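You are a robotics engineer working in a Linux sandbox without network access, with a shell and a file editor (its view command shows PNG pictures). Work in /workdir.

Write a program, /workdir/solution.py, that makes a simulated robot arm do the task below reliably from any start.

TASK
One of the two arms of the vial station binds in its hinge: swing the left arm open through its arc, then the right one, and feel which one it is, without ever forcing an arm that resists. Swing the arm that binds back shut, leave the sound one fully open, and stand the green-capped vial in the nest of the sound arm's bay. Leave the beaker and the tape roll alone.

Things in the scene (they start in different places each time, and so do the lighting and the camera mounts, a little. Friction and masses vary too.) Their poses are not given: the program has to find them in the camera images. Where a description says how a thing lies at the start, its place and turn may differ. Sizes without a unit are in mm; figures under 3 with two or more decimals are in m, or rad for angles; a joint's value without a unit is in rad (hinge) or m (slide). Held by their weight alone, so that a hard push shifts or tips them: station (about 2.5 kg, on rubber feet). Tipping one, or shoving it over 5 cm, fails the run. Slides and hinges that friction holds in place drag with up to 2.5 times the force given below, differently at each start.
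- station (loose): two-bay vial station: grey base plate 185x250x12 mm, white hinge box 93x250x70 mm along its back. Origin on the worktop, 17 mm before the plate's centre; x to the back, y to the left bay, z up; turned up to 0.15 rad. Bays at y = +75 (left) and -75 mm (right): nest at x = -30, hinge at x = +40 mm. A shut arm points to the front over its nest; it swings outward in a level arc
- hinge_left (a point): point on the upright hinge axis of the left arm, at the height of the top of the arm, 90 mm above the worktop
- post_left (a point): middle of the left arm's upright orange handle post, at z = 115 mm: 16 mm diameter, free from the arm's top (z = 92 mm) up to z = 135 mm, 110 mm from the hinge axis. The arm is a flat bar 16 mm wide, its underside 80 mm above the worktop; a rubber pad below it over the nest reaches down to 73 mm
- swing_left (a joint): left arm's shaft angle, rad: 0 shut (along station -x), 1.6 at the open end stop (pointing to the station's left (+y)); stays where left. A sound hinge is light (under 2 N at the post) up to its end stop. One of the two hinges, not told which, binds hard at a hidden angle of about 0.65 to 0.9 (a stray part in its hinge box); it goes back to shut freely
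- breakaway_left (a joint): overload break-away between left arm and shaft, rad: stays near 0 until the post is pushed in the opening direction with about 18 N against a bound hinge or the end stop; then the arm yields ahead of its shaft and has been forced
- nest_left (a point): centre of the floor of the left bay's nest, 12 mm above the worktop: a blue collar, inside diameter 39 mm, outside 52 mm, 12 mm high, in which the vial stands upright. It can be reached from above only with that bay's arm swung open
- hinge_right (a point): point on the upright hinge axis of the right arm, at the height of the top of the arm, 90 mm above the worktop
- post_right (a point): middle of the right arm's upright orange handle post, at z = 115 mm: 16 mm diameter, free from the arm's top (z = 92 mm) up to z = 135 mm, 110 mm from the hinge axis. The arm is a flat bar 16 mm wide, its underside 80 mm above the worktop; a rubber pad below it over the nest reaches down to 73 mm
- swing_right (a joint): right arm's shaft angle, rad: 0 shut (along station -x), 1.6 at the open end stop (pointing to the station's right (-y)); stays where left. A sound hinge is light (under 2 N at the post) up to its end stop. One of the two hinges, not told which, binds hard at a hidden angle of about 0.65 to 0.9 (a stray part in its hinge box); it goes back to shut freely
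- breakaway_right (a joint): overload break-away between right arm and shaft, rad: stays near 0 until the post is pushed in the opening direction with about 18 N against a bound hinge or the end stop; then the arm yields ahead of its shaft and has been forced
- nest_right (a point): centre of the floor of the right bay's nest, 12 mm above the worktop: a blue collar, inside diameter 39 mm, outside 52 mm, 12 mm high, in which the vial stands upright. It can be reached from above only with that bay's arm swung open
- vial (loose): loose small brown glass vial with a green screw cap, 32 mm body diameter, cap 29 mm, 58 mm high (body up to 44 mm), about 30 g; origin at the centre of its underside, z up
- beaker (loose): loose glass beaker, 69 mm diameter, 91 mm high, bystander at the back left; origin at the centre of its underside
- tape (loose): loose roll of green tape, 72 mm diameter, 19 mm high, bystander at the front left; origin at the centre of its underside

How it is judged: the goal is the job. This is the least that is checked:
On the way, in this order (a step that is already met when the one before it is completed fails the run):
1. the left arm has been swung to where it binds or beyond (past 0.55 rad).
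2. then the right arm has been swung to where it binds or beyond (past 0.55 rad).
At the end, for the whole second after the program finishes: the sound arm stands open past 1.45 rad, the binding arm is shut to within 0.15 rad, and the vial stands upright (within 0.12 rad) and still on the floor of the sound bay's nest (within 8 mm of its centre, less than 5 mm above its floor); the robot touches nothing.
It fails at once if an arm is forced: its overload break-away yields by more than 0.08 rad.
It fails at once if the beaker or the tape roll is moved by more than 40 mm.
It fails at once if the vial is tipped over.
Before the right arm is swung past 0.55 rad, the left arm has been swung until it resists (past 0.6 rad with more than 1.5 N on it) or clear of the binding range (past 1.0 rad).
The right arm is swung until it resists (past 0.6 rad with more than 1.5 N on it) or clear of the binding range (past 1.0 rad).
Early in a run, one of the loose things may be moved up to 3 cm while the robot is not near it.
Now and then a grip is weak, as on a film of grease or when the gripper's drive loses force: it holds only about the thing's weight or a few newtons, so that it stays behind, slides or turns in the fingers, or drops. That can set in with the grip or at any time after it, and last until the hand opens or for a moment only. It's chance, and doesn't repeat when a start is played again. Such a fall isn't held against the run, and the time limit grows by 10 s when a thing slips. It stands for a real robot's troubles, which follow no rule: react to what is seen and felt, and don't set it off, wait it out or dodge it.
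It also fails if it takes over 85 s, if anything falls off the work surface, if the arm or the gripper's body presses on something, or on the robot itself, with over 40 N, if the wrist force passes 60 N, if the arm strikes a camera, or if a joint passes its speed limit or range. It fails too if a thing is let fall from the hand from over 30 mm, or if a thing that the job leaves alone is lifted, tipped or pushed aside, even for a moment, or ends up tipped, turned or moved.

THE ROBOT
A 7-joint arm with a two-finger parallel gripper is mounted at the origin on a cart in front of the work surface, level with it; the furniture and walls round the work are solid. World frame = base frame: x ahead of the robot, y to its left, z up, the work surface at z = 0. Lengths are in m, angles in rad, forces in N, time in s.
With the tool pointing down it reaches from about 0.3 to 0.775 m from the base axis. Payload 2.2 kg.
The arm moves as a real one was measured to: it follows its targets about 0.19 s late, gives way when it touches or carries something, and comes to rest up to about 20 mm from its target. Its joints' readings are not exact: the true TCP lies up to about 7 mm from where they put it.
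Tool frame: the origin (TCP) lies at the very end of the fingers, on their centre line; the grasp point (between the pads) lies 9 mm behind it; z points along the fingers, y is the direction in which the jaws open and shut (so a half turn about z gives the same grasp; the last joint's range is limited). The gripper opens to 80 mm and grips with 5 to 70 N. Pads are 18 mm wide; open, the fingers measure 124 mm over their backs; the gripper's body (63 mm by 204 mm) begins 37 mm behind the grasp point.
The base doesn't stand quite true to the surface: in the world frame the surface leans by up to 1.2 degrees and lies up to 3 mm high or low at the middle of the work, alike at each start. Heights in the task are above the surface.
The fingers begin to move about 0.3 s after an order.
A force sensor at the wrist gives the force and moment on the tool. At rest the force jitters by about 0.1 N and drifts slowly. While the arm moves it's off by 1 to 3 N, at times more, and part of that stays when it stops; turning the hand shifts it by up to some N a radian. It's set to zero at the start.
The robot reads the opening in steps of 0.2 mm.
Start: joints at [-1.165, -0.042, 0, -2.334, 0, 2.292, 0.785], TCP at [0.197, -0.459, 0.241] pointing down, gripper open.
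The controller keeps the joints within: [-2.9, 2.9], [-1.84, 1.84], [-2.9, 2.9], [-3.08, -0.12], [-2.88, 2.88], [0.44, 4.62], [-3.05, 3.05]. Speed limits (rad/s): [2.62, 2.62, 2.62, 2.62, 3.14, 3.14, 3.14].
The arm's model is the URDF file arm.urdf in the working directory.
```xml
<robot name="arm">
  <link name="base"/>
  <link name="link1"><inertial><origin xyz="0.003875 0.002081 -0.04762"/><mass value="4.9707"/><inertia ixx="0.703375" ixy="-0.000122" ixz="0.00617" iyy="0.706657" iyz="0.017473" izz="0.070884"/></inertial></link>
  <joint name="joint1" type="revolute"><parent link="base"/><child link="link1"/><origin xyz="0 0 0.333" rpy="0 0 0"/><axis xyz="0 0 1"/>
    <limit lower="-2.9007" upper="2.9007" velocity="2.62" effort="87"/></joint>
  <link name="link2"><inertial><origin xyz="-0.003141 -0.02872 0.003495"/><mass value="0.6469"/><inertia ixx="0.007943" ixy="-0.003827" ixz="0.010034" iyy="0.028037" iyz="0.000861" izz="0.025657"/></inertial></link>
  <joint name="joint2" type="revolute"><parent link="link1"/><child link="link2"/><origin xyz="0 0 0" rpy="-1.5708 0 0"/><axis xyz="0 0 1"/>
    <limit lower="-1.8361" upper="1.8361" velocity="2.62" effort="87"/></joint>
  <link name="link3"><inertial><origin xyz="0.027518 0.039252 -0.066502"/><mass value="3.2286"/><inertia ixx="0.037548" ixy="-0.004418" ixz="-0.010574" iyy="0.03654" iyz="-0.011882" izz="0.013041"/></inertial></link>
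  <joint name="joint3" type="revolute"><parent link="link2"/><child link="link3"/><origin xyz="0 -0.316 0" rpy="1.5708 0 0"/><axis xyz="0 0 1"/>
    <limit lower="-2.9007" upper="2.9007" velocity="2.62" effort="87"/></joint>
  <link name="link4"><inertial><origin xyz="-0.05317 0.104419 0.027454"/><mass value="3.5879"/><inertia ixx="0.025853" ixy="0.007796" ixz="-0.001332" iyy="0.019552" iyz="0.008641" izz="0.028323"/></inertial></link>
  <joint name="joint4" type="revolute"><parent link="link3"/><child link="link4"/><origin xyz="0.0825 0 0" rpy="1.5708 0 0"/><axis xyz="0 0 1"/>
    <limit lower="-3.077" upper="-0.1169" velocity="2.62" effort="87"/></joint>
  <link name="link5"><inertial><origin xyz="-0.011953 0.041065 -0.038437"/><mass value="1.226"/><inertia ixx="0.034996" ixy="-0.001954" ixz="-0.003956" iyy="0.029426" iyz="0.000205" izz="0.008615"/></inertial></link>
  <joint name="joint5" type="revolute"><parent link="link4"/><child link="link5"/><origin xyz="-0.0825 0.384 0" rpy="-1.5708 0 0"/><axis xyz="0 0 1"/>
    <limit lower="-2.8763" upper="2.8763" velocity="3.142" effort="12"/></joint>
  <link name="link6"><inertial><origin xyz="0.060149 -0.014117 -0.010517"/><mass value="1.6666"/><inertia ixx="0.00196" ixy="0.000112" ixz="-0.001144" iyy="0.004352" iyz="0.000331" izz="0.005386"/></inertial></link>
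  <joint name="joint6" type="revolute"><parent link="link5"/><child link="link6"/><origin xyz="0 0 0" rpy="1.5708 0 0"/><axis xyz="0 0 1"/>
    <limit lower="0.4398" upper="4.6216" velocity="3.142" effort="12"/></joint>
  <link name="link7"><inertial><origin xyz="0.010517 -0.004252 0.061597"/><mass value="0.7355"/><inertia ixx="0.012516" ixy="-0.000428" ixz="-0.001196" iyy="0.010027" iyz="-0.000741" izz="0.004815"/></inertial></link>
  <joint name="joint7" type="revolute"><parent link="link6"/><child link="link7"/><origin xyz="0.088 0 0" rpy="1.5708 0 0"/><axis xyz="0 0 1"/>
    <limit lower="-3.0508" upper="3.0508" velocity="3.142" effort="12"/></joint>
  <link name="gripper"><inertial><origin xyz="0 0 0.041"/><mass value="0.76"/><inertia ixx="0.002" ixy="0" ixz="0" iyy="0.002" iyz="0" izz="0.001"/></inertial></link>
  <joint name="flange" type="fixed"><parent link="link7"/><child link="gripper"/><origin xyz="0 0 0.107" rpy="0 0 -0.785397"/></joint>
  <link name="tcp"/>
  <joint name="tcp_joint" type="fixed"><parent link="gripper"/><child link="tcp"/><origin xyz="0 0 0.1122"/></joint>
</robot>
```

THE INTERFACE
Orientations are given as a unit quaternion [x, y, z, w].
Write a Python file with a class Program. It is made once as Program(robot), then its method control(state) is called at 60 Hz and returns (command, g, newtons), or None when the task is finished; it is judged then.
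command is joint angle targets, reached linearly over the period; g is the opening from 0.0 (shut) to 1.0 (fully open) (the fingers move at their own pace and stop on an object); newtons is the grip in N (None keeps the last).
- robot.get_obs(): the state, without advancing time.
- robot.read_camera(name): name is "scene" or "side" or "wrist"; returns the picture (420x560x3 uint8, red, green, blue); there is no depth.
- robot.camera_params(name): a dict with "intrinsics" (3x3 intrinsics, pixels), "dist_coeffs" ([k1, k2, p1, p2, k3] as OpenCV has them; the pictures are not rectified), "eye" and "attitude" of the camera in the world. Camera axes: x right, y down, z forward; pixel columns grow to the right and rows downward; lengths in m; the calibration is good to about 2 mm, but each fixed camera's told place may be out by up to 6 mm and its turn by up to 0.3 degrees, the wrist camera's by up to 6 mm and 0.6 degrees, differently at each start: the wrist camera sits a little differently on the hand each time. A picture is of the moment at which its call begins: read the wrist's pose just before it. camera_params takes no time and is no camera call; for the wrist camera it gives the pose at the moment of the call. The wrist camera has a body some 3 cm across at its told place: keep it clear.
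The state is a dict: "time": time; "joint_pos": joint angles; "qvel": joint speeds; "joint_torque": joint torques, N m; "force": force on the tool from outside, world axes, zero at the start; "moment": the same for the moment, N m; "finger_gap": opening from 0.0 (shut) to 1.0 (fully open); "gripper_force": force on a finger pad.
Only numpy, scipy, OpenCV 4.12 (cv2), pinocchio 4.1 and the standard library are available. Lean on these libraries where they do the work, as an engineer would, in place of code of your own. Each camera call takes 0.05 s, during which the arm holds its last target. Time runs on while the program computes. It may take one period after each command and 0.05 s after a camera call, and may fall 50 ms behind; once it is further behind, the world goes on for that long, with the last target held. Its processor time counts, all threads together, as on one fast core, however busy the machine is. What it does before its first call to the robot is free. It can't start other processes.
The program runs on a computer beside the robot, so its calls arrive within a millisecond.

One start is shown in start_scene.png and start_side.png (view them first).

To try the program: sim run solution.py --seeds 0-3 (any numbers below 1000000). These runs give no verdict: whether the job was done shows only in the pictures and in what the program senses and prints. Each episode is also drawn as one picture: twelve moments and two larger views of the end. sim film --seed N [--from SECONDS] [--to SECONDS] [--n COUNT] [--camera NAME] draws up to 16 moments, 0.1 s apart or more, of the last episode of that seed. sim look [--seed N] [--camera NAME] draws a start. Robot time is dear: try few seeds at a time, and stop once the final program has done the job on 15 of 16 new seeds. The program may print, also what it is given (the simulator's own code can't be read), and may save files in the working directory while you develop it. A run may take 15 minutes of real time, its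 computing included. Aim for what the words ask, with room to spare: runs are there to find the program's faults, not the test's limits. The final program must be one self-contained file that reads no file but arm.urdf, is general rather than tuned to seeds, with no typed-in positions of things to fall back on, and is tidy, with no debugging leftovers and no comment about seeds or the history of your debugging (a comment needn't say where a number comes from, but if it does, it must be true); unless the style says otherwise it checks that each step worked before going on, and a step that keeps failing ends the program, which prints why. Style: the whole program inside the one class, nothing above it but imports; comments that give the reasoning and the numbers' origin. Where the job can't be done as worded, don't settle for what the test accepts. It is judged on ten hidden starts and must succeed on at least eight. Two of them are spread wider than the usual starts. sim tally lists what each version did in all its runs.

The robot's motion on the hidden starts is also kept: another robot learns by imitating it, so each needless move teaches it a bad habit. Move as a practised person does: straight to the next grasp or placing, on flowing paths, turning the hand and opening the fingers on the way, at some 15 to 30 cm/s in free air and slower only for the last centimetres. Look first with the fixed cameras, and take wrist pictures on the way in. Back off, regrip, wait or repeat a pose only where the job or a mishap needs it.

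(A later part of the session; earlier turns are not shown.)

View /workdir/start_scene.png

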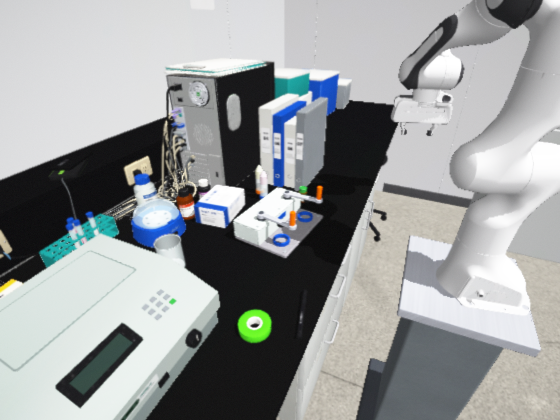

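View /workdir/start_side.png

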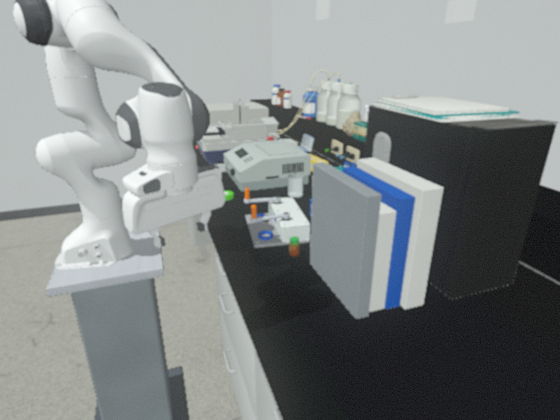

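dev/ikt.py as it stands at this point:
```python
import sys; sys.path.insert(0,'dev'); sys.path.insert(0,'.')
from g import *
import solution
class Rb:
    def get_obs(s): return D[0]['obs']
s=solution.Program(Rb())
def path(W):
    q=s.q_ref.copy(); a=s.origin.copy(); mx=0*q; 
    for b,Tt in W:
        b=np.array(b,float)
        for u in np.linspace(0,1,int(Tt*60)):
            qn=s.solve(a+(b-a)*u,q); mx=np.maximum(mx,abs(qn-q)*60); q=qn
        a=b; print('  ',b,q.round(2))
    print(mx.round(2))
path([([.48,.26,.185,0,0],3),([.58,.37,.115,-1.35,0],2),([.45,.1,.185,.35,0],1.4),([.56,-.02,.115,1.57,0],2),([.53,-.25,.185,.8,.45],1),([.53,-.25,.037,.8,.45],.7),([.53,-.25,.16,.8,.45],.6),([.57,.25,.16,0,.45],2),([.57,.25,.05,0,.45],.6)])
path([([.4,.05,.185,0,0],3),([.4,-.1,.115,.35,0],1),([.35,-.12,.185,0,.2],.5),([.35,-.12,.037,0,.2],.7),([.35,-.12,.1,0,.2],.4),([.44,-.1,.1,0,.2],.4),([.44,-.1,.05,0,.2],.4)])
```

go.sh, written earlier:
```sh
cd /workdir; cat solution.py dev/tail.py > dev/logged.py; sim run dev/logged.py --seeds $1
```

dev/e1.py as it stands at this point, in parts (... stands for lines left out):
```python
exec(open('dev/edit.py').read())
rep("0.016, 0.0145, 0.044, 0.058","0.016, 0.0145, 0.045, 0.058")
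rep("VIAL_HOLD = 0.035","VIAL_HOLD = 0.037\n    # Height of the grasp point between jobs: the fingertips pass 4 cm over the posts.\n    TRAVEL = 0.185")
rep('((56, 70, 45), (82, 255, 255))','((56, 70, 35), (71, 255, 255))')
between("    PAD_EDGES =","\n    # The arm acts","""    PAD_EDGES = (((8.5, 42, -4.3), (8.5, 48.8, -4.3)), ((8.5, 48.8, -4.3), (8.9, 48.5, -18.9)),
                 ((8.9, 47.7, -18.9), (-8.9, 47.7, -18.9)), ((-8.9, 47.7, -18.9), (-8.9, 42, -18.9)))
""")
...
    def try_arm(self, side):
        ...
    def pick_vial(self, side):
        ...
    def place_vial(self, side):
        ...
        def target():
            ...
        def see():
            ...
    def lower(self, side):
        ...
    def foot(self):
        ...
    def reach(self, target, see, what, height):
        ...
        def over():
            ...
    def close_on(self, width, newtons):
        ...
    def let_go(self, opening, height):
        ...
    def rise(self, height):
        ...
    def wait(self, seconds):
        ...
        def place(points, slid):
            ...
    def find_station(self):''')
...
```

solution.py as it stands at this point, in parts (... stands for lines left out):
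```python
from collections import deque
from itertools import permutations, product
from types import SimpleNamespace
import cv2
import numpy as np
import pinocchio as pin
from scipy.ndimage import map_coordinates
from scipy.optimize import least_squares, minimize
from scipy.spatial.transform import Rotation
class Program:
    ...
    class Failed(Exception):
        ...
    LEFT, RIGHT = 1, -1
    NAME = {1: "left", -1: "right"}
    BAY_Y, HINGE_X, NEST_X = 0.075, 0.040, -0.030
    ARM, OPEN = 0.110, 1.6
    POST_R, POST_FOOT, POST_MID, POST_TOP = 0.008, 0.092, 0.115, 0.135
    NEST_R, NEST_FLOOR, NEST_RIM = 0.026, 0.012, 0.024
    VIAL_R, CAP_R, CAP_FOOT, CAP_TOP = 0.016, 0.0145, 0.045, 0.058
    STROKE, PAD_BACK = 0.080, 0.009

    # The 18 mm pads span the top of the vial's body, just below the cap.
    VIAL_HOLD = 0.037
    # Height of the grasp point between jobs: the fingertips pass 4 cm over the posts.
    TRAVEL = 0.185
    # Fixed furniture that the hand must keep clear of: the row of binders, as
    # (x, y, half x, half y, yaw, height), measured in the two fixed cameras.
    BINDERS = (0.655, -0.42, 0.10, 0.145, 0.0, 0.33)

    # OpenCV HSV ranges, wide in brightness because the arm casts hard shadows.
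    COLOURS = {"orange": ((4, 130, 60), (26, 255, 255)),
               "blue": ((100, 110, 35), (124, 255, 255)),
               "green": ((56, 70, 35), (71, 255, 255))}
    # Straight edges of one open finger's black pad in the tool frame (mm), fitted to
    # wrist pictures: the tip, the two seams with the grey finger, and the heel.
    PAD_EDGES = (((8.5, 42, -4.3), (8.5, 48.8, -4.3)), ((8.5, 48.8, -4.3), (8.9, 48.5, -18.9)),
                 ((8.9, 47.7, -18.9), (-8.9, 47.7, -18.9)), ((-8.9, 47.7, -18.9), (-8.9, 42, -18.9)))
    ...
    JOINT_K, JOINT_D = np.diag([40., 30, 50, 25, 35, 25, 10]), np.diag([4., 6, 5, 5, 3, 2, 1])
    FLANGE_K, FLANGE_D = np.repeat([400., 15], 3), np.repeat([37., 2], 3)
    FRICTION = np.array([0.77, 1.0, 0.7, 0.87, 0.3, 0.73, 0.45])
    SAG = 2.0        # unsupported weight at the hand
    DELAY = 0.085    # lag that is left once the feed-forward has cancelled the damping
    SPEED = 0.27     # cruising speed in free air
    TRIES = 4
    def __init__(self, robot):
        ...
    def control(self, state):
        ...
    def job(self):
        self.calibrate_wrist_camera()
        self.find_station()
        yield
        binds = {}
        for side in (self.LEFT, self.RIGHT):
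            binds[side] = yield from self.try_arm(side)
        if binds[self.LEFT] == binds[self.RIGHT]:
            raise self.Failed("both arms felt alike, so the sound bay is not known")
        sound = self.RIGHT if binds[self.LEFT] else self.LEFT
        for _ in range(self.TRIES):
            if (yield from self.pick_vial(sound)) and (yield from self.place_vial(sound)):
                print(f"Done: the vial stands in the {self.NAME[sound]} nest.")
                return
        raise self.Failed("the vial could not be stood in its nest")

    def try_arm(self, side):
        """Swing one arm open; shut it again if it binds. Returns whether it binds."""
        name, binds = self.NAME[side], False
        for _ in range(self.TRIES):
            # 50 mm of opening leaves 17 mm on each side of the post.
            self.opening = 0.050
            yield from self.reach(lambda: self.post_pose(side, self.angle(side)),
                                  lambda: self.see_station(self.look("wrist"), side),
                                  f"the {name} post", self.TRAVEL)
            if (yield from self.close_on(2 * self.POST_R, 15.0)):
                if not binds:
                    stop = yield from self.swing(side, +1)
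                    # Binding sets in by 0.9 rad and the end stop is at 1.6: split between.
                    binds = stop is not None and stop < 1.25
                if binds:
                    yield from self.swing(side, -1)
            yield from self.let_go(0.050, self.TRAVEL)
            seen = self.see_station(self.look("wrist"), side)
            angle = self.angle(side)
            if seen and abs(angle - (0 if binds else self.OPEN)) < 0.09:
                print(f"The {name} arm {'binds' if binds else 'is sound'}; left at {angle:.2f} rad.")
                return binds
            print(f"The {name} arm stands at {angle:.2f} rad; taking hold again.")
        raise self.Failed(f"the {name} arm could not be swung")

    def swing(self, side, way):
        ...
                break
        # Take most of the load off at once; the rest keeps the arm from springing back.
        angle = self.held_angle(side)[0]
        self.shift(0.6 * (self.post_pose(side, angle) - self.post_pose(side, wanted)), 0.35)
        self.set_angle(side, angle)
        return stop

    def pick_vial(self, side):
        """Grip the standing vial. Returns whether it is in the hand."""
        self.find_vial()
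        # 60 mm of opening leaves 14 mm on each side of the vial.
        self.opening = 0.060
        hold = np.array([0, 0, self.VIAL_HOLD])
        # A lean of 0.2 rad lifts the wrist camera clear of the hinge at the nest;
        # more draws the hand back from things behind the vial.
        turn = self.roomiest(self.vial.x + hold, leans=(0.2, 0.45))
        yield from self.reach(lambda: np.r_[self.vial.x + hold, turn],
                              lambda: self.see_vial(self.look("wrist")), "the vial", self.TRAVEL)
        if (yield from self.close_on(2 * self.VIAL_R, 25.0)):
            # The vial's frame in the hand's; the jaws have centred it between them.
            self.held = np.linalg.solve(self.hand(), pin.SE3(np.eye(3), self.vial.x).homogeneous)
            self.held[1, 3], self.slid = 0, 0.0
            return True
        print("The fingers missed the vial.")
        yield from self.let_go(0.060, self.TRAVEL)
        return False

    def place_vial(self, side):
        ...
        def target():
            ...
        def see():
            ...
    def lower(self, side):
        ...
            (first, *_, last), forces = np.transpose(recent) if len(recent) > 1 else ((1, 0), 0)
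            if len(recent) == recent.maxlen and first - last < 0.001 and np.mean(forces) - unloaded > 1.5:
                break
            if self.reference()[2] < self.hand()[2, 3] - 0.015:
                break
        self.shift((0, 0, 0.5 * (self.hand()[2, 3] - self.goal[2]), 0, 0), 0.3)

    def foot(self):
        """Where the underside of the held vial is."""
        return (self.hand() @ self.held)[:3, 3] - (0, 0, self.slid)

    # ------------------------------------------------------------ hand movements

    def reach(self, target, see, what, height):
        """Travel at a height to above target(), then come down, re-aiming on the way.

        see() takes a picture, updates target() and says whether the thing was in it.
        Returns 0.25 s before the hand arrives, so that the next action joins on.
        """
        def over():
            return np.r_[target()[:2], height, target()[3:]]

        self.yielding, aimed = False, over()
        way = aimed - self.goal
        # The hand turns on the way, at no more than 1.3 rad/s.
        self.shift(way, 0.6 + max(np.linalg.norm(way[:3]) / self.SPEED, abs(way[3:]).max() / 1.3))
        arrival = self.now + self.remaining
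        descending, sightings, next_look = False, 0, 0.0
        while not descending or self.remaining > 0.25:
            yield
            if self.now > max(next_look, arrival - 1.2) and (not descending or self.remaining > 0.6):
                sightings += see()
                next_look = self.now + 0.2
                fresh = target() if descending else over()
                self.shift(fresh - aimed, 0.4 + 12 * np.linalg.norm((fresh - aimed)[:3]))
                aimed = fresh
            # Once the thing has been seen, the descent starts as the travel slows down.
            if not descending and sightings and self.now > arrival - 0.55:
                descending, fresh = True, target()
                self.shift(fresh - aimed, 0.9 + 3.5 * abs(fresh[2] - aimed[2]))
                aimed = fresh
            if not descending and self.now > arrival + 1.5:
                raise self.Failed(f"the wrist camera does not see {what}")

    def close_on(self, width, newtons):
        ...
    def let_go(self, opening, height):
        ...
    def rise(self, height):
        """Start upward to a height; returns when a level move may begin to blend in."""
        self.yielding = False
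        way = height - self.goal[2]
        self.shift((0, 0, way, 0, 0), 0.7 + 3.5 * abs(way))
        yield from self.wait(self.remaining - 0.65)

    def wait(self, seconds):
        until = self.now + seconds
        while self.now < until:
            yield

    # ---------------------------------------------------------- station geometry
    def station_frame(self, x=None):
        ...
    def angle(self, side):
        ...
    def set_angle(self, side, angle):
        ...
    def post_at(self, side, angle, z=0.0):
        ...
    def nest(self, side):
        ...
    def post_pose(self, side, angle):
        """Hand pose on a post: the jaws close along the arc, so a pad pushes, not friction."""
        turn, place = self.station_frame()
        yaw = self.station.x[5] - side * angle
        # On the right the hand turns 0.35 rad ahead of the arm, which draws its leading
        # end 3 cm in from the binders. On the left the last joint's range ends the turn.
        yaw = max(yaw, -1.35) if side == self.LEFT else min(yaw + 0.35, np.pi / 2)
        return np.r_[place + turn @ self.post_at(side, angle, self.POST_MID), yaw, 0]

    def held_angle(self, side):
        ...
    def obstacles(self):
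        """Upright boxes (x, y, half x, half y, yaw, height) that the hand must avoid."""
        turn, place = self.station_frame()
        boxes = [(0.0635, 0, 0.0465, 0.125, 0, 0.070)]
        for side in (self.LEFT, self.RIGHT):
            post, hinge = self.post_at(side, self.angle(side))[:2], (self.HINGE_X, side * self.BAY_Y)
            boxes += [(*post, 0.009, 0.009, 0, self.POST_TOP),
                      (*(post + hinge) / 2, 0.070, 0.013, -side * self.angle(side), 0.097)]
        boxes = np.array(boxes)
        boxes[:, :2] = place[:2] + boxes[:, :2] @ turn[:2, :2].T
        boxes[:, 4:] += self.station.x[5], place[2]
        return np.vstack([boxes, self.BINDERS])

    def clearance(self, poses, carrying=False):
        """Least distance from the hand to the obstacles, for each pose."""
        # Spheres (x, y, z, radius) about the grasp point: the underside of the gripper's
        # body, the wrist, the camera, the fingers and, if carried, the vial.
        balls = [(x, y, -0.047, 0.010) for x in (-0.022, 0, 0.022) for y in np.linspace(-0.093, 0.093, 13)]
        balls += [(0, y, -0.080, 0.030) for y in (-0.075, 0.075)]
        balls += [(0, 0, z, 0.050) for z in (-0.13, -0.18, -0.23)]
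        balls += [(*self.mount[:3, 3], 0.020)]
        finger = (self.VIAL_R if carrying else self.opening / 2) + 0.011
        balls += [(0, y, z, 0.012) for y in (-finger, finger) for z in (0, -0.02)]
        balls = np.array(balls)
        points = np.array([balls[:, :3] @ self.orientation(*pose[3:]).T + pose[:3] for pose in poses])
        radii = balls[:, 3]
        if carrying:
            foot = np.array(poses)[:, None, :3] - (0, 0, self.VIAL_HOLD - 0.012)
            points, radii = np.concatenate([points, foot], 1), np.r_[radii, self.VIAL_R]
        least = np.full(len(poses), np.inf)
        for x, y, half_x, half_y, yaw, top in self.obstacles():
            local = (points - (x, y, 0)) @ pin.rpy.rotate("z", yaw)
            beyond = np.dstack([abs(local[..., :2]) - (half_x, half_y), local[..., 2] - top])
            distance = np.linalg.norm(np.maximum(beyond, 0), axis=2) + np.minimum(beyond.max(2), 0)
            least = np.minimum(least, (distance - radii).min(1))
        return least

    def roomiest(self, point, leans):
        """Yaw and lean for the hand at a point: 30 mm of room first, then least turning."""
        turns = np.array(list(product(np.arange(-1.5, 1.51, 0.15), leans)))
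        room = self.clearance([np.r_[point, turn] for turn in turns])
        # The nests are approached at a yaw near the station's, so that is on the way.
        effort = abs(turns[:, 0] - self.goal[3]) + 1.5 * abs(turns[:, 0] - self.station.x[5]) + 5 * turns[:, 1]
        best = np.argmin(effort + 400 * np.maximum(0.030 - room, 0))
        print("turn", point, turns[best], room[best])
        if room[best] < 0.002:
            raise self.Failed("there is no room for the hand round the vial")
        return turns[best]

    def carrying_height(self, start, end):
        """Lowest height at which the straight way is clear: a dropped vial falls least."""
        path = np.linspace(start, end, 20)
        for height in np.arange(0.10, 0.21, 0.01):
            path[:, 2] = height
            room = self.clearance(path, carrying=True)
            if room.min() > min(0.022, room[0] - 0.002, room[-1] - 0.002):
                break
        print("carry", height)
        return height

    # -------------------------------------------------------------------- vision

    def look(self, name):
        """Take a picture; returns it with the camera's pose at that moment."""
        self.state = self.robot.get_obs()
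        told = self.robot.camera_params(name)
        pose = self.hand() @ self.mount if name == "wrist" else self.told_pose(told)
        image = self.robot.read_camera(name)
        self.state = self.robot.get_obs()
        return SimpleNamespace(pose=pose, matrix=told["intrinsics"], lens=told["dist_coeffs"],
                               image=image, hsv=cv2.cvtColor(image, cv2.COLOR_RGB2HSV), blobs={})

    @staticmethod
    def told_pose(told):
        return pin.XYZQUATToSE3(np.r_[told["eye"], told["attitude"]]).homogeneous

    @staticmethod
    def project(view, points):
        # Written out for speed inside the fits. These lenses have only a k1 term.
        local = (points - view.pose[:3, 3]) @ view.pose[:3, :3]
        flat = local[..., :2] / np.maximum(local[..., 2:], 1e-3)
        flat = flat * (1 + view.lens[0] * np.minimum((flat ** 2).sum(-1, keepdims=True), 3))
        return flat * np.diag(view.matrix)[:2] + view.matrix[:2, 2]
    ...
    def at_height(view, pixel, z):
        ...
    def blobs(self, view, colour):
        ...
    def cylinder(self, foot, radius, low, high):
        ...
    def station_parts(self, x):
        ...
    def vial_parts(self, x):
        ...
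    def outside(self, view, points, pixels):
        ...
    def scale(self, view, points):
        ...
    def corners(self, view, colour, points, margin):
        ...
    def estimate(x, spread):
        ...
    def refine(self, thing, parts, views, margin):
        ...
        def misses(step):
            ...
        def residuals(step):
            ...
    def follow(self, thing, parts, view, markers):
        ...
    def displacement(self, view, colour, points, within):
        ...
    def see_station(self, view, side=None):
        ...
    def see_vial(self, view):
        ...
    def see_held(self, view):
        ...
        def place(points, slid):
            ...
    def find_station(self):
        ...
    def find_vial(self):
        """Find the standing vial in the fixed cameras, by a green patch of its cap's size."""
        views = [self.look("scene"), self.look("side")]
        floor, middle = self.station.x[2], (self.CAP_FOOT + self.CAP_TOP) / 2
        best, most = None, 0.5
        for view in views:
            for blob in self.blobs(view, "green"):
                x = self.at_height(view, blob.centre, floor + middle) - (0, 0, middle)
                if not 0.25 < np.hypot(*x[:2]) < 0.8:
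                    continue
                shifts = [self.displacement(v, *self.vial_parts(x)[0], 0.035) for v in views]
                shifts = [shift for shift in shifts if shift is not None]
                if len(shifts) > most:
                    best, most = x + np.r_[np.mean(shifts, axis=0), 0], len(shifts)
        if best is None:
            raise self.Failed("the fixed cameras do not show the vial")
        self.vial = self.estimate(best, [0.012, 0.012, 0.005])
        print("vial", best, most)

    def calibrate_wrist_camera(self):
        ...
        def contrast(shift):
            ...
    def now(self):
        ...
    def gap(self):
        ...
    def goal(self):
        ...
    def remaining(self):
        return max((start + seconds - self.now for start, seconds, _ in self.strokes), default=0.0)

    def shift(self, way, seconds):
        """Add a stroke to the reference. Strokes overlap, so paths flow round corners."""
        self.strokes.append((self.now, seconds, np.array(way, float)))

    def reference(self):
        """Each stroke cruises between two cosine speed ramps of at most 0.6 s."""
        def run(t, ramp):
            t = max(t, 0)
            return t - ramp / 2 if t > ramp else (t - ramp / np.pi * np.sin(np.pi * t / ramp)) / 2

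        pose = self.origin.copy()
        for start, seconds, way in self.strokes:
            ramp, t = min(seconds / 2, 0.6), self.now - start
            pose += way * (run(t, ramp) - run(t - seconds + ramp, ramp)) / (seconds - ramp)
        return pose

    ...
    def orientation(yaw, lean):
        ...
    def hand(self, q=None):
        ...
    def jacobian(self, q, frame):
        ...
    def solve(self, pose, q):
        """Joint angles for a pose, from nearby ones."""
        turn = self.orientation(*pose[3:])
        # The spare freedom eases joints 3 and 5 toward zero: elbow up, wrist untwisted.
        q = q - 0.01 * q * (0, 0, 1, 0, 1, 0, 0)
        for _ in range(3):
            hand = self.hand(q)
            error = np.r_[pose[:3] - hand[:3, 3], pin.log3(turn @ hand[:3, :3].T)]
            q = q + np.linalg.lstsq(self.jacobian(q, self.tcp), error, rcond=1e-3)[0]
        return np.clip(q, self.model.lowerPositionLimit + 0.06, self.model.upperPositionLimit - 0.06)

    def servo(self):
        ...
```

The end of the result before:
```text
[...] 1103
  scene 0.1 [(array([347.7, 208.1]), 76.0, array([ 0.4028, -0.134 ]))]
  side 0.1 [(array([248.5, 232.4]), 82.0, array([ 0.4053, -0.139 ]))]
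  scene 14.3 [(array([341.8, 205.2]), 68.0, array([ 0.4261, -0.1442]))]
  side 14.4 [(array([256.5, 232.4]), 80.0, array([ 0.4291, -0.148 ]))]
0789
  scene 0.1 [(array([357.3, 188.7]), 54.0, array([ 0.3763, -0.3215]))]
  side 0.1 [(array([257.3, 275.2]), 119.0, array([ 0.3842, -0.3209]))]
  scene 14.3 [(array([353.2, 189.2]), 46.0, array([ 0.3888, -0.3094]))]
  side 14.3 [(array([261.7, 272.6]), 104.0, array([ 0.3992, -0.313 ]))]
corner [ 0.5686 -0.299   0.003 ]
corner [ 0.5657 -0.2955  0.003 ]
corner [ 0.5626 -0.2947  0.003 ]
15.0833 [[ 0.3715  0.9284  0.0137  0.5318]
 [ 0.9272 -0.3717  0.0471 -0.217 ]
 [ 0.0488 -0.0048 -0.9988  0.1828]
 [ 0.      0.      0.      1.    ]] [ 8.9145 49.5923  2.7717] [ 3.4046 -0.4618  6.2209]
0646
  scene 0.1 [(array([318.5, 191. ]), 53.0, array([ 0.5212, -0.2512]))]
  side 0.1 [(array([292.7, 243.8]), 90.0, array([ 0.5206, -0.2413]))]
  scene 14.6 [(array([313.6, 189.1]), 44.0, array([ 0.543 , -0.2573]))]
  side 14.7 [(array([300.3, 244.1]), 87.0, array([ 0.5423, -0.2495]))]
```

```bash
cd /workdir; cat > dev/e2.py <<'E'
exec(open('dev/edit.py').read())
between("    # Fixed furniture that","\n    # OpenCV HSV","""    # Fixed furniture that the hand must keep clear of: the row of binders, as (x, y,
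    # half x, half y, yaw, height), measured in pictures and enlarged by about 5 mm.
    BINDERS = (0.661, -0.426, 0.10, 0.14, 0.0, 0.33)
""")
rep("self.close_on(2 * self.POST_R, 15.0)","self.close_on(2 * self.POST_R, 10.0)")
rep("""            if (yield from self.close_on(2 * self.POST_R""","""            # A light grip: the pads twist on the post, and that drag is felt as well.
            if (yield from self.close_on(2 * self.POST_R""")
rep("""                    # Binding sets in by 0.9 rad and the end stop is at 1.6: split between.
                    binds = stop is not None and stop < 1.25""","""                    # The stated 0.65 to 0.9 rad, with room for the angle's error.
                    binds = stop is not None and 0.55 < stop < 1.05""")
rep('f"the {name} post", self.TRAVEL)','f"the {name} post", [self.TRAVEL])')
rep("yaw = max(yaw, -1.35) if side == self.LEFT else min(yaw + 0.35, np.pi / 2)",
    "# Both limits are rounded over 0.1 rad, so that the wrist eases into them.\n        lead, limit = (0.0, 1.35) if side == self.LEFT else (0.35, np.pi / 2)\n        yaw = side * 0.1 * np.logaddexp((side * yaw - lead) / 0.1, -limit / 0.1)")
between("    def pick_vial","    def foot(self)",'''    def pick_vial(self):
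        """Grip the standing vial. Returns whether it is in the hand."""
        self.find_vial()
        # 54 mm of opening leaves 11 mm on each side of the vial.
        self.opening = 0.054
        hold = np.array([0, 0, self.VIAL_HOLD])
        # Leaning draws the hand's body back from things that stand behind the vial.
        turn = self.roomiest(self.vial.x + hold, leans=(0.0, 0.25, 0.5, 0.7))
        yield from self.reach(lambda: np.r_[self.vial.x + hold, turn],
                              lambda: self.see_vial(self.look("wrist")), "the vial", [self.TRAVEL])
        if (yield from self.close_on(2 * self.VIAL_R, 30.0)):
            # The vial's frame in the hand's; the jaws have centred it between them.
            self.held = np.linalg.solve(self.hand(), pin.SE3(np.eye(3), self.vial.x).homogeneous)
            self.held[1, 3], self.slid = 0, 0.0
            return True
        print("The fingers missed the vial.")
        yield from self.let_go(0.054, self.TRAVEL)
        return False

    def place_vial(self, side):
        """Carry the vial to a nest and stand it there. Returns whether it stands there."""
        for _ in self.carry(side):
            yield
            # The cap is 3 mm thinner than the body; below that the fingers are empty.
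            lost = self.gap < 2 * self.CAP_R - 0.004
            if lost or (self.slid > 0.005 and self.over_bench()):
                print(f"The vial {'has dropped' if lost else 'is sliding'}; taking hold again.")
                self.halt()
                if not lost:
                    yield from self.lower(self.vial.x[2], 0.15)
                self.vial, self.held = self.estimate(self.foot(), [0.01] * 3), None
                yield from self.let_go(0.054, self.TRAVEL)
                yield from self.wait(self.remaining)
                return False
        self.vial, self.held = self.estimate(self.foot(), [0.005] * 3), None
        yield from self.let_go(0.054, self.goal[2] + 0.07)
        yield from self.wait(self.remaining)
        seen = self.see_vial(self.look("wrist"))
        off = self.vial.x - self.nest(side)
        print("off", off)
        # On the collar's rim it would stand 12 mm too high; askew, its cap would be off centre.
        return seen and np.hypot(*off[:2]) < 0.007 and abs(off[2]) < 0.007

    def carry(self, side):
        """Bring the held vial down on the floor of a nest."""
        turn = self.roomiest(self.nest(side) + (0, 0, self.VIAL_HOLD), leans=(self.goal[4],))
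        depth = self.NEST_RIM - self.NEST_FLOOR

        def target():
            # The vial's foot 8 mm above the collar.
            hang = self.orientation(*turn) @ self.held[:3, 3] - (0, 0, self.slid)
            return np.r_[self.nest(side) - hang + (0, 0, depth + 0.008), turn]

        def see():
            view = self.look("wrist")
            self.see_held(view)
            return self.see_station(view)

        for _ in range(self.TRIES):
            # As low as the way allows, so that a dropped vial falls least.
            yield from self.reach(target, see, "the nest", np.arange(0.10, 0.19, 0.02))
            yield from self.lower(self.nest(side)[2], 0.03)
            self.see_held(self.look("wrist"))
            print("foot", self.foot() - self.nest(side))
            if self.foot()[2] - self.nest(side)[2] < depth - 0.005:
                return
            print("The vial met the collar's rim; aiming again.")
        raise self.Failed("the vial does not go into the nest")

    def lower(self, floor, speed):
        """Lower the held vial onto a floor, the last 2 cm at 3 cm/s, until it takes the weight."""
        rate, before, heights, forces = 0.0, self.now, deque(maxlen=7), deque(maxlen=30)
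        # With a weak grip nothing is felt, so stop 6 mm below the floor in any case.
        while (height := self.foot()[2] - floor) > -0.006 and self.reference()[2] > self.hand()[2, 3] - 0.03:
            yield
            dt, before = self.now - before, self.now
            rate = min(rate + 5 * speed * dt, np.interp(height, (0.025, 0.06), (0.03, speed)))
            self.origin[2] -= rate * dt
            # Steer until the foot is at the collar; from there the collar may guide it.
            self.yielding = height < self.NEST_RIM - self.NEST_FLOOR + 0.002
            heights.append(height)
            forces.append(self.state["force"][2])
            stalled = len(heights) == heights.maxlen and heights[0] - heights[-1] < 0.001
            if stalled and np.mean(list(forces)[-6:]) - np.percentile(forces, 30) > 1.5:
                break
        self.shift((0, 0, 0.5 * (self.hand()[2, 3] - self.goal[2]), 0, 0), 0.3)

    def over_bench(self):
        """Whether the held vial could be put straight down, clear of the station's plate."""
        turn, place = self.station_frame()
        x, y, _ = (self.foot() - place) @ turn
        # 4 cm outside the plate, which allows for the way it takes to halt.
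        beside = x < -0.115 or abs(y) > 0.165
        down = self.reference() - (0, 0, self.foot()[2] - self.vial.x[2], 0, 0)
        return beside and self.clearance([down])[0] > 0.005

''')
rep("self.pick_vial(sound)","self.pick_vial()")
between("    def reach(","        descending, sightings",'''    def reach(self, target, see, what, heights):
        """Travel at one of the heights to above target(), then come down, re-aiming on the way.

        see() takes a picture, updates target() and says whether the thing was in it.
        Returns 0.25 s before the hand arrives, so that the next action joins on.
        """
        def over():
            return np.r_[target()[:2], height, target()[3:]]

        self.yielding = False
        height, strokes = self.route(target(), heights)
        aimed, planned = over(), self.now
        if height > self.goal[2] + 0.001:
            yield from self.rise(height)
        self.strokes += [(start + self.now - planned, seconds, way) for start, seconds, way in strokes]
        arrival = self.now + strokes[0][1]
''')
rep("""            if self.now > max(next_look, arrival - 1.2) and (not descending or self.remaining > 0.6):""",
"""            watching = self.held is not None or self.now > arrival - 1.2
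            if watching and self.now > next_look and (not descending or self.remaining > 0.6):""")
rep('''    def wait(self, seconds):''','''    def halt(self):
        """Replace all strokes by the second half of one that brakes within 0.3 s."""
        pose = self.reference()
        way = 0.3 * (self.reference(at=self.now + 0.01) - pose) / 0.01
        self.origin, self.strokes = pose - way / 2, [(self.now - 0.3, 0.6, way)]

    def wait(self, seconds):''')
rep("0.070, 0.013, -side * self.angle(side), 0.097)","0.070, 0.013, -side * self.angle(side), 0.095)")
rep("def clearance(self, poses, carrying=False):","def clearance(self, poses):")
rep("balls += [(*self.mount[:3, 3], 0.020)]","balls += [(*self.mount[:3, 3], 0.018)]\n        carrying = self.held is not None")
rep("effort + 400 * np.maximum(0.030 - room, 0)","effort + 400 * np.maximum(0.015 - room, 0) + 60 * np.maximum(0.030 - room, 0)")
rep('"""Yaw and lean for the hand at a point: 30 mm of room first, then least turning."""','"""Yaw and lean for the hand at a point: up to 30 mm of room, with least turning."""')
between("    def carrying_height","    # -------------------------------------------------------------------- vision",'''    def route(self, end, heights):
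        """The plainest way to above a pose with 2 cm of room; returns its height and strokes.

        Straight if possible; otherwise bowed toward the robot, away from the binders,
        and with the hand's turn held back until it is past them.
        """
        best = None
        for bow, hold_back, height in product((0, 0.03, 0.06, 0.09), (0, 0.4), heights):
            start = np.r_[self.goal[:2], max(self.goal[2], height), self.goal[3:]]
            way = np.r_[end[:2], height, end[3:]] - start
            # The hand turns on the way, at no more than 1.3 rad/s.
            turning = 0.6 + abs(way[3:]).max() / 1.3
            seconds = max(0.6 + (np.linalg.norm(way[:3]) + bow) / self.SPEED, turning / (1 - hold_back / 2))
            back = np.array([-bow, 0, 0, 0, 0])
            strokes = [(self.now, seconds, way * (1, 1, 1, 0, 0)),
                       (self.now + hold_back * seconds, (1 - hold_back) * seconds, way * (0, 0, 0, 1, 1)),
                       (self.now, 0.6 * seconds, back), (self.now + 0.4 * seconds, 0.6 * seconds, -back)]
            room = self.clearance([start + self.travelled(strokes, self.now + t) for t in np.linspace(0, seconds, 16)])
            # The two ends are given, so the way need not be roomier than they are.
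            spare = room.min() - min(0.02, room[0] - 0.002, room[-1] - 0.002)
            if best is None or spare > best[0]:
                best = spare, height, strokes
                note = bow, hold_back, height, room.min()
            if spare >= 0:
                break
        print("route", note)
        if best[0] < -0.015:
            raise self.Failed("there is no clear way for the hand")
        return best[1:]

''')
between("    def reference(self):","    @staticmethod\n    def orientation",'''    def reference(self, at=None):
        return self.origin + self.travelled(self.strokes, self.now if at is None else at)

    @staticmethod
    def travelled(strokes, time):
        """Each stroke cruises between two cosine speed ramps of at most 0.6 s."""
        def run(t, ramp):
            t = max(t, 0)
            return t - ramp / 2 if t > ramp else (t - ramp / np.pi * np.sin(np.pi * t / ramp)) / 2

        total = np.zeros(5)
        for start, seconds, way in strokes:
            ramp, t = min(seconds / 2, 0.6), time - start
            total += way * (run(t, ramp) - run(t - seconds + ramp, ramp)) / (seconds - ramp)
        return total

''')
between("        # The spare freedom eases","        return np.clip(q, self.model",'''        # Joints 3 and 5 are made reluctant, and drift back to zero: they are only needed
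        # to tip a leaning hand sideways. The damping caps joint speeds near singular poses.
        mobility = np.array([1, 1, 0.15, 1, 0.15, 1, 1])
        q = q - 0.01 * q * (mobility < 1)
        for _ in range(3):
            hand = self.hand(q)
            error = np.r_[pose[:3] - hand[:3, 3], pin.log3(turn @ hand[:3, :3].T)]
            jacobian = self.jacobian(q, self.tcp) * mobility
            q = q + mobility * (jacobian.T @ np.linalg.solve(jacobian @ jacobian.T + 1e-3 * np.eye(6), error))
''')
rep('''        floor, middle = self.station.x[2], (self.CAP_FOOT + self.CAP_TOP) / 2
''','''        # These cameras and the joints can disagree by 2 cm. The station, known by now
        # from the wrist, shows by how much.
        parts = self.station_parts(self.station.x)
        for view in views:
            error = self.estimate([0, 0], [0.015, 0.015])
            self.refine(error, lambda x: [(colour, points + (*x, 0)) for colour, points in parts], [view], 0.025)
            view.pose[:2, 3] -= error.x
        floor, middle = self.station.x[2], (self.CAP_FOOT + self.CAP_TOP) / 2
''')
save()
E
python3 dev/e2.py; sed -i 's/0,\.2\]/0,0]/g' dev/ikt.py; cat >> dev/ikt.py <<'E'
path([([.5,.05,.185,0,0],3),([.6,-.06,.115,1.57,0],1.5),([.55,-.26,.185,-.6,.7],2),([.55,-.26,.037,-.6,.7],.9),([.55,-.26,.1,-.6,.7],.5),([.45,-.1,.1,0,.7],.8),([.45,-.1,.05,0,.7],.5)])
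path([([.5,.05,.185,0,0],3),([.48,-.3,.185,.6,.25],1.5),([.48,-.3,.037,.6,.25],.9),([.48,-.3,.1,.6,.25],.5),([.45,-.1,.1,0.2,.25],.8),([.45,-.1,.05,0.2,.25],.5)])
E
python3 dev/ikt.py && bash dev/go.sh 2-5 | grep -v "slid True -\?0.00[01]\|slid True -\?0.0 "
```

```text
   [0.48  0.26  0.185 0.    0.   ] [ 0.48  0.19  0.02 -2.22 -0.    2.42  1.28]
   [ 0.58   0.37   0.115 -1.35   0.   ] [ 0.57  0.68 -0.   -1.64  0.    2.32  2.7 ]
   [0.45  0.1   0.185 0.35  0.   ] [ 0.22 -0.02  0.   -2.52  0.    2.49  0.65]
   [ 0.56  -0.02   0.115  1.57   0.   ] [-0.04  0.37  0.   -2.19 -0.    2.55 -0.82]
   [ 0.53  -0.25   0.185  0.8    0.45 ] [-0.77  0.28  0.26 -2.14  0.58  2.44 -0.99]
   [ 0.53  -0.25   0.037  0.8    0.45 ] [-0.83  0.63  0.34 -2.09  0.62  2.72 -1.14]
   [ 0.53 -0.25  0.16  0.8   0.45] [-0.85  0.34  0.34 -2.15  0.56  2.5  -1.  ]
   [0.57 0.25 0.16 0.   0.45] [ 1.01  0.42 -0.58 -2.23  0.03  2.99  1.28]
   [0.57 0.25 0.05 0.   0.45] [ 0.84  0.67 -0.39 -2.17  0.03  3.19  1.33]
[1.93 0.61 1.57 0.93 1.05 0.56 1.9 ]
   [0.4   0.05  0.185 0.    0.   ] [ 0.11 -0.18  0.01 -2.7   0.    2.52  0.91]
   [ 0.4   -0.1    0.115  0.35   0.   ] [-0.24  0.04 -0.   -2.69 -0.    2.73  0.19]
   [ 0.35  -0.12   0.185  0.     0.   ] [-0.33 -0.28 -0.   -2.8  -0.    2.52  0.46]
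   [ 0.35  -0.12   0.037  0.     0.   ] [-0.33  0.25 -0.   -2.78  0.    3.03  0.45]
   [ 0.35 -0.12  0.1   0.    0.  ] [-0.33  0.   -0.   -2.82 -0.    2.82  0.46]
   [ 0.44 -0.1   0.1   0.    0.  ] [-0.22  0.17  0.   -2.56 -0.    2.73  0.56]
   [ 0.44 -0.1   0.05  0.    0.  ] [-0.22  0.32  0.   -2.54 -0.    2.86  0.56]
[0.52 0.86 0.02 0.71 0.01 0.77 0.73]
   [0.5   0.05  0.185 0.    0.   ] [ 0.09  0.08  0.01 -2.38 -0.    2.46  0.89]
   [ 0.6   -0.06   0.115  1.57   0.   ] [-0.11  0.46  0.01 -2.02 -0.01  2.48 -0.88]
   [ 0.55  -0.26   0.185 -0.6    0.7  ] [-0.22  0.34 -0.09 -2.37  0.61  3.43  0.45]
   [ 0.55  -0.26   0.037 -0.6    0.7  ] [-0.35  0.74  0.   -2.25  0.31  3.7   0.71]
   [ 0.55 -0.26  0.1  -0.6   0.7 ] [-0.28  0.56 -0.08 -2.34  0.31  3.6   0.73]
   [ 0.45 -0.1   0.1   0.    0.7 ] [-0.6   0.41  0.24 -2.79 -0.25  3.86  0.62]
   [ 0.45 -0.1   0.05  0.    0.7 ] [-0.54  0.61  0.19 -2.72 -0.22  3.98  0.56]
[1.94 0.49 1.82 0.75 0.97 0.83 1.31]
   [0.5   0.05  0.185 0.    0.   ] [ 0.09  0.08  0.01 -2.38 -0.    2.46  0.89]
   [ 0.48  -0.3    0.185  0.6    0.25 ] [-0.66  0.22  0.07 -2.21  0.37  2.49 -0.7 ]
   [ 0.48  -0.3    0.037  0.6    0.25 ] [-0.76  0.56  0.18 -2.18  0.41  2.79 -0.8 ]
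   [ 0.48 -0.3   0.1   0.6   0.25] [-0.78  0.4   0.19 -2.22  0.36  2.68 -0.73]
   [ 0.45 -0.1   0.1   0.2   0.25] [-0.48  0.19  0.3  -2.65  0.44  3.05 -0.04]
   [ 0.45 -0.1   0.05  0.2   0.25] [-0.54  0.37  0.35 -2.62  0.38  3.2  -0.02]
[0.74 0.44 0.21 0.73 0.39 0.55 1.32]
seed 2: ran (23.68 s)
  peaks (forces smoothed over 0.04 s; joint_speed as a share of its limit): {'wrist_N': 6.79, 'joint_speed': 0.72}
  printed:
    mount [ 4.0328 -0.2816  0.6317] 0.7561367
    station [ 0.5432  0.0181 -0.0027 -0.0007  0.0009 -0.1116  0.0381  0.0555] 7
    route (0, 0, 0.185, np.float64(0.04369882063118706))
      t=5.8 swing 1 1 0.7893822331191677
      t=7.3 swing 1 -1 0.013584338336596745
    The left arm binds; left at 0.00 rad.
    route (0, 0, 0.185, np.float64(0.036571613030345354))
      t=13.6 swing -1 1 1.60120034340937
    The right arm is sound; left at 1.61 rad.
    vial [ 0.3985 -0.334  -0.004 ] 2
    turn [ 0.3985 -0.334   0.033 ] [-0.  0.] 0.05839417150273994
    route (0.09, 0.4, 0.185, np.float64(0.026959212465517877))
    turn [ 0.5134 -0.0714  0.0459] [-0.15  0.  ] 0.020709480919314887
    route (0, 0, np.float64(0.1), np.float64(0.031938396655444276))
    foot [ 0.0017 -0.      0.0033]
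    off [ 0.0025 -0.0018  0.0024]
    Done: the vial stands in the right nest.
    tag 1799217301596
seed 3: ran (23.88 s, 0.08 s of it while the program computed)
  peaks (forces smoothed over 0.04 s; joint_speed as a share of its limit): {'wrist_N': 7.52, 'joint_speed': 0.59}
  printed:
    mount [-1.1191  0.0399  3.3796] 0.817694
    station [ 0.5427  0.1263 -0.0031 -0.0027  0.0008  0.0241  0.0817  0.0911] 8
    route (0, 0, 0.185, np.float64(0.044535408149817796))
      t=6.1 swing 1 1 0.7780027631345998
      t=7.6 swing 1 -1 0.004868583853740231
    The left arm binds; left at -0.00 rad.
    route (0, 0, 0.185, np.float64(0.038850304175042275))
      t=13.9 swing -1 1 1.6010753932725728
    The right arm is sound; left at 1.62 rad.
    vial [ 0.5442 -0.257  -0.0043] 2
    turn [ 0.5442 -0.257   0.0327] [-0.   0.5] 0.004081839008579075
    route (0.09, 0, 0.185, np.float64(0.004081839008579075))
    turn [0.5163 0.0444 0.0449] [-0.   0.5] 0.031224946948280166
    route (0, 0, np.float64(0.1), np.float64(0.002576348294664483))
    slid False 0.0 0.0308
    slid False 0.0 0.0308
    slid False 0.0 0.0308
    slid False 0.0 0.0308
    slid False 0.0 0.0308
    slid False 0.0 0.0308
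    slid False 0.0 0.0308
    slid False 0.0 0.0308
    foot [ 0.0017  0.     -0.0021]
    off [ 0.0031  0.     -0.004 ]
    Done: the vial stands in the right nest.
    tag 1799217301539
seed 4: ran (26.57 s)
  peaks (forces smoothed over 0.04 s; joint_speed as a share of its limit): {'wrist_N': 6.71, 'joint_speed': 0.54}
  printed:
    mount [-0.8953  0.2087 -3.725 ] 0.6766421
    station [ 0.4999  0.1546  0.0005 -0.0009  0.0013 -0.1228  0.0755  0.0768] 7
    route (0, 0, 0.185, np.float64(0.04106262103519913))
      t=8.5 swing 1 1 None
    The left arm is sound; left at 1.67 rad.
    route (0, 0, 0.185, np.float64(0.04635930990837746))
      t=13.8 swing -1 1 0.7841880641079308
      t=15.3 swing -1 -1 -0.007438694297408467
    The right arm binds; left at 0.01 rad.
    vial [ 0.4727 -0.266  -0.0011] 2
    turn [ 0.4727 -0.266   0.0359] [0.3 0. ] 0.020204249645126616
    route (0, 0, 0.185, np.float64(0.020204249645126616))
    turn [0.4972 0.2337 0.0465] [-0.15  0.  ] 0.022650137760706086
    route (0, 0, np.float64(0.16000000000000003), np.float64(0.015853423987254093))
    slid True 0.0029 0.0308
    slid True 0.0029 0.0308
    slid True 0.0028 0.0308
    slid True 0.0028 0.0308
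    slid True 0.0028 0.0308
    slid True 0.0028 0.0308
    slid True 0.0028 0.0308
    slid True 0.0028 0.0308
    foot [ 0.0013  0.0008 -0.0013]
    off [ 0.0022  0.0013 -0.0017]
    Done: the vial stands in the left nest.
    tag 1799217301477
seed 5: ran (27.48 s)
  peaks (forces smoothed over 0.04 s; joint_speed as a share of its limit): {'wrist_N': 6.93, 'joint_speed': 0.73}
  printed:
    mount [-4.1512 -1.0072 -2.0811] 0.7090578
    station [ 0.5052  0.0026  0.0048 -0.0006  0.0004 -0.0633  0.0687  0.0442] 7
    route (0, 0, 0.185, np.float64(0.036077096714938625))
      t=5.7 swing 1 1 0.7859128791288267
      t=7.2 swing 1 -1 0.015293986273730147
    The left arm binds; left at 0.00 rad.
    route (0, 0, 0.185, np.float64(0.03671357960826942))
      t=13.4 swing -1 1 1.606789059442058
    The right arm is sound; left at 1.62 rad.
    vial [ 0.3551 -0.195  -0.0039] 2
    turn [ 0.3551 -0.195   0.0331] [-0.  0.] 0.08226795236067215
    route (0, 0.4, 0.185, np.float64(0.04185771464805378))
    turn [ 0.474  -0.0843  0.0459] [-0.  0.] 0.023200655633172907
    route (0, 0, np.float64(0.1), np.float64(0.03154513925932373))
    slid True 0.0261 0.0229
    The vial has dropped; taking hold again.
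    vial [ 0.3575 -0.1923 -0.0039] 2
    turn [ 0.3575 -0.1923  0.0331] [-0.  0.] 0.08004678219595335
    route (0, 0, 0.185, np.float64(0.1333119725559789))
    turn [ 0.474  -0.0843  0.0459] [-0.  0.] 0.023200655633172907
    route (0, 0, np.float64(0.1), np.float64(0.03166842063236294))
    slid True -0.0026 0.0306
    slid True -0.0026 0.0306
    slid True -0.0025 0.0306
    slid True -0.0025 0.0306
    slid True -0.0025 0.0306
    foot [ 0.0018 -0.0001  0.002 ]
    off [ 0.0025 -0.0012  0.0008]
    Done: the vial stands in the right nest.
    tag 1799217301265
seed 2 drawn, picture: /workdir/pics/film_25_2.png
seed 3 drawn, picture: /workdir/pics/film_25_3.png
seed 4 drawn, picture: /workdir/pics/film_25_4.png
seed 5 drawn, picture: /workdir/pics/film_25_5.png
4 run
```

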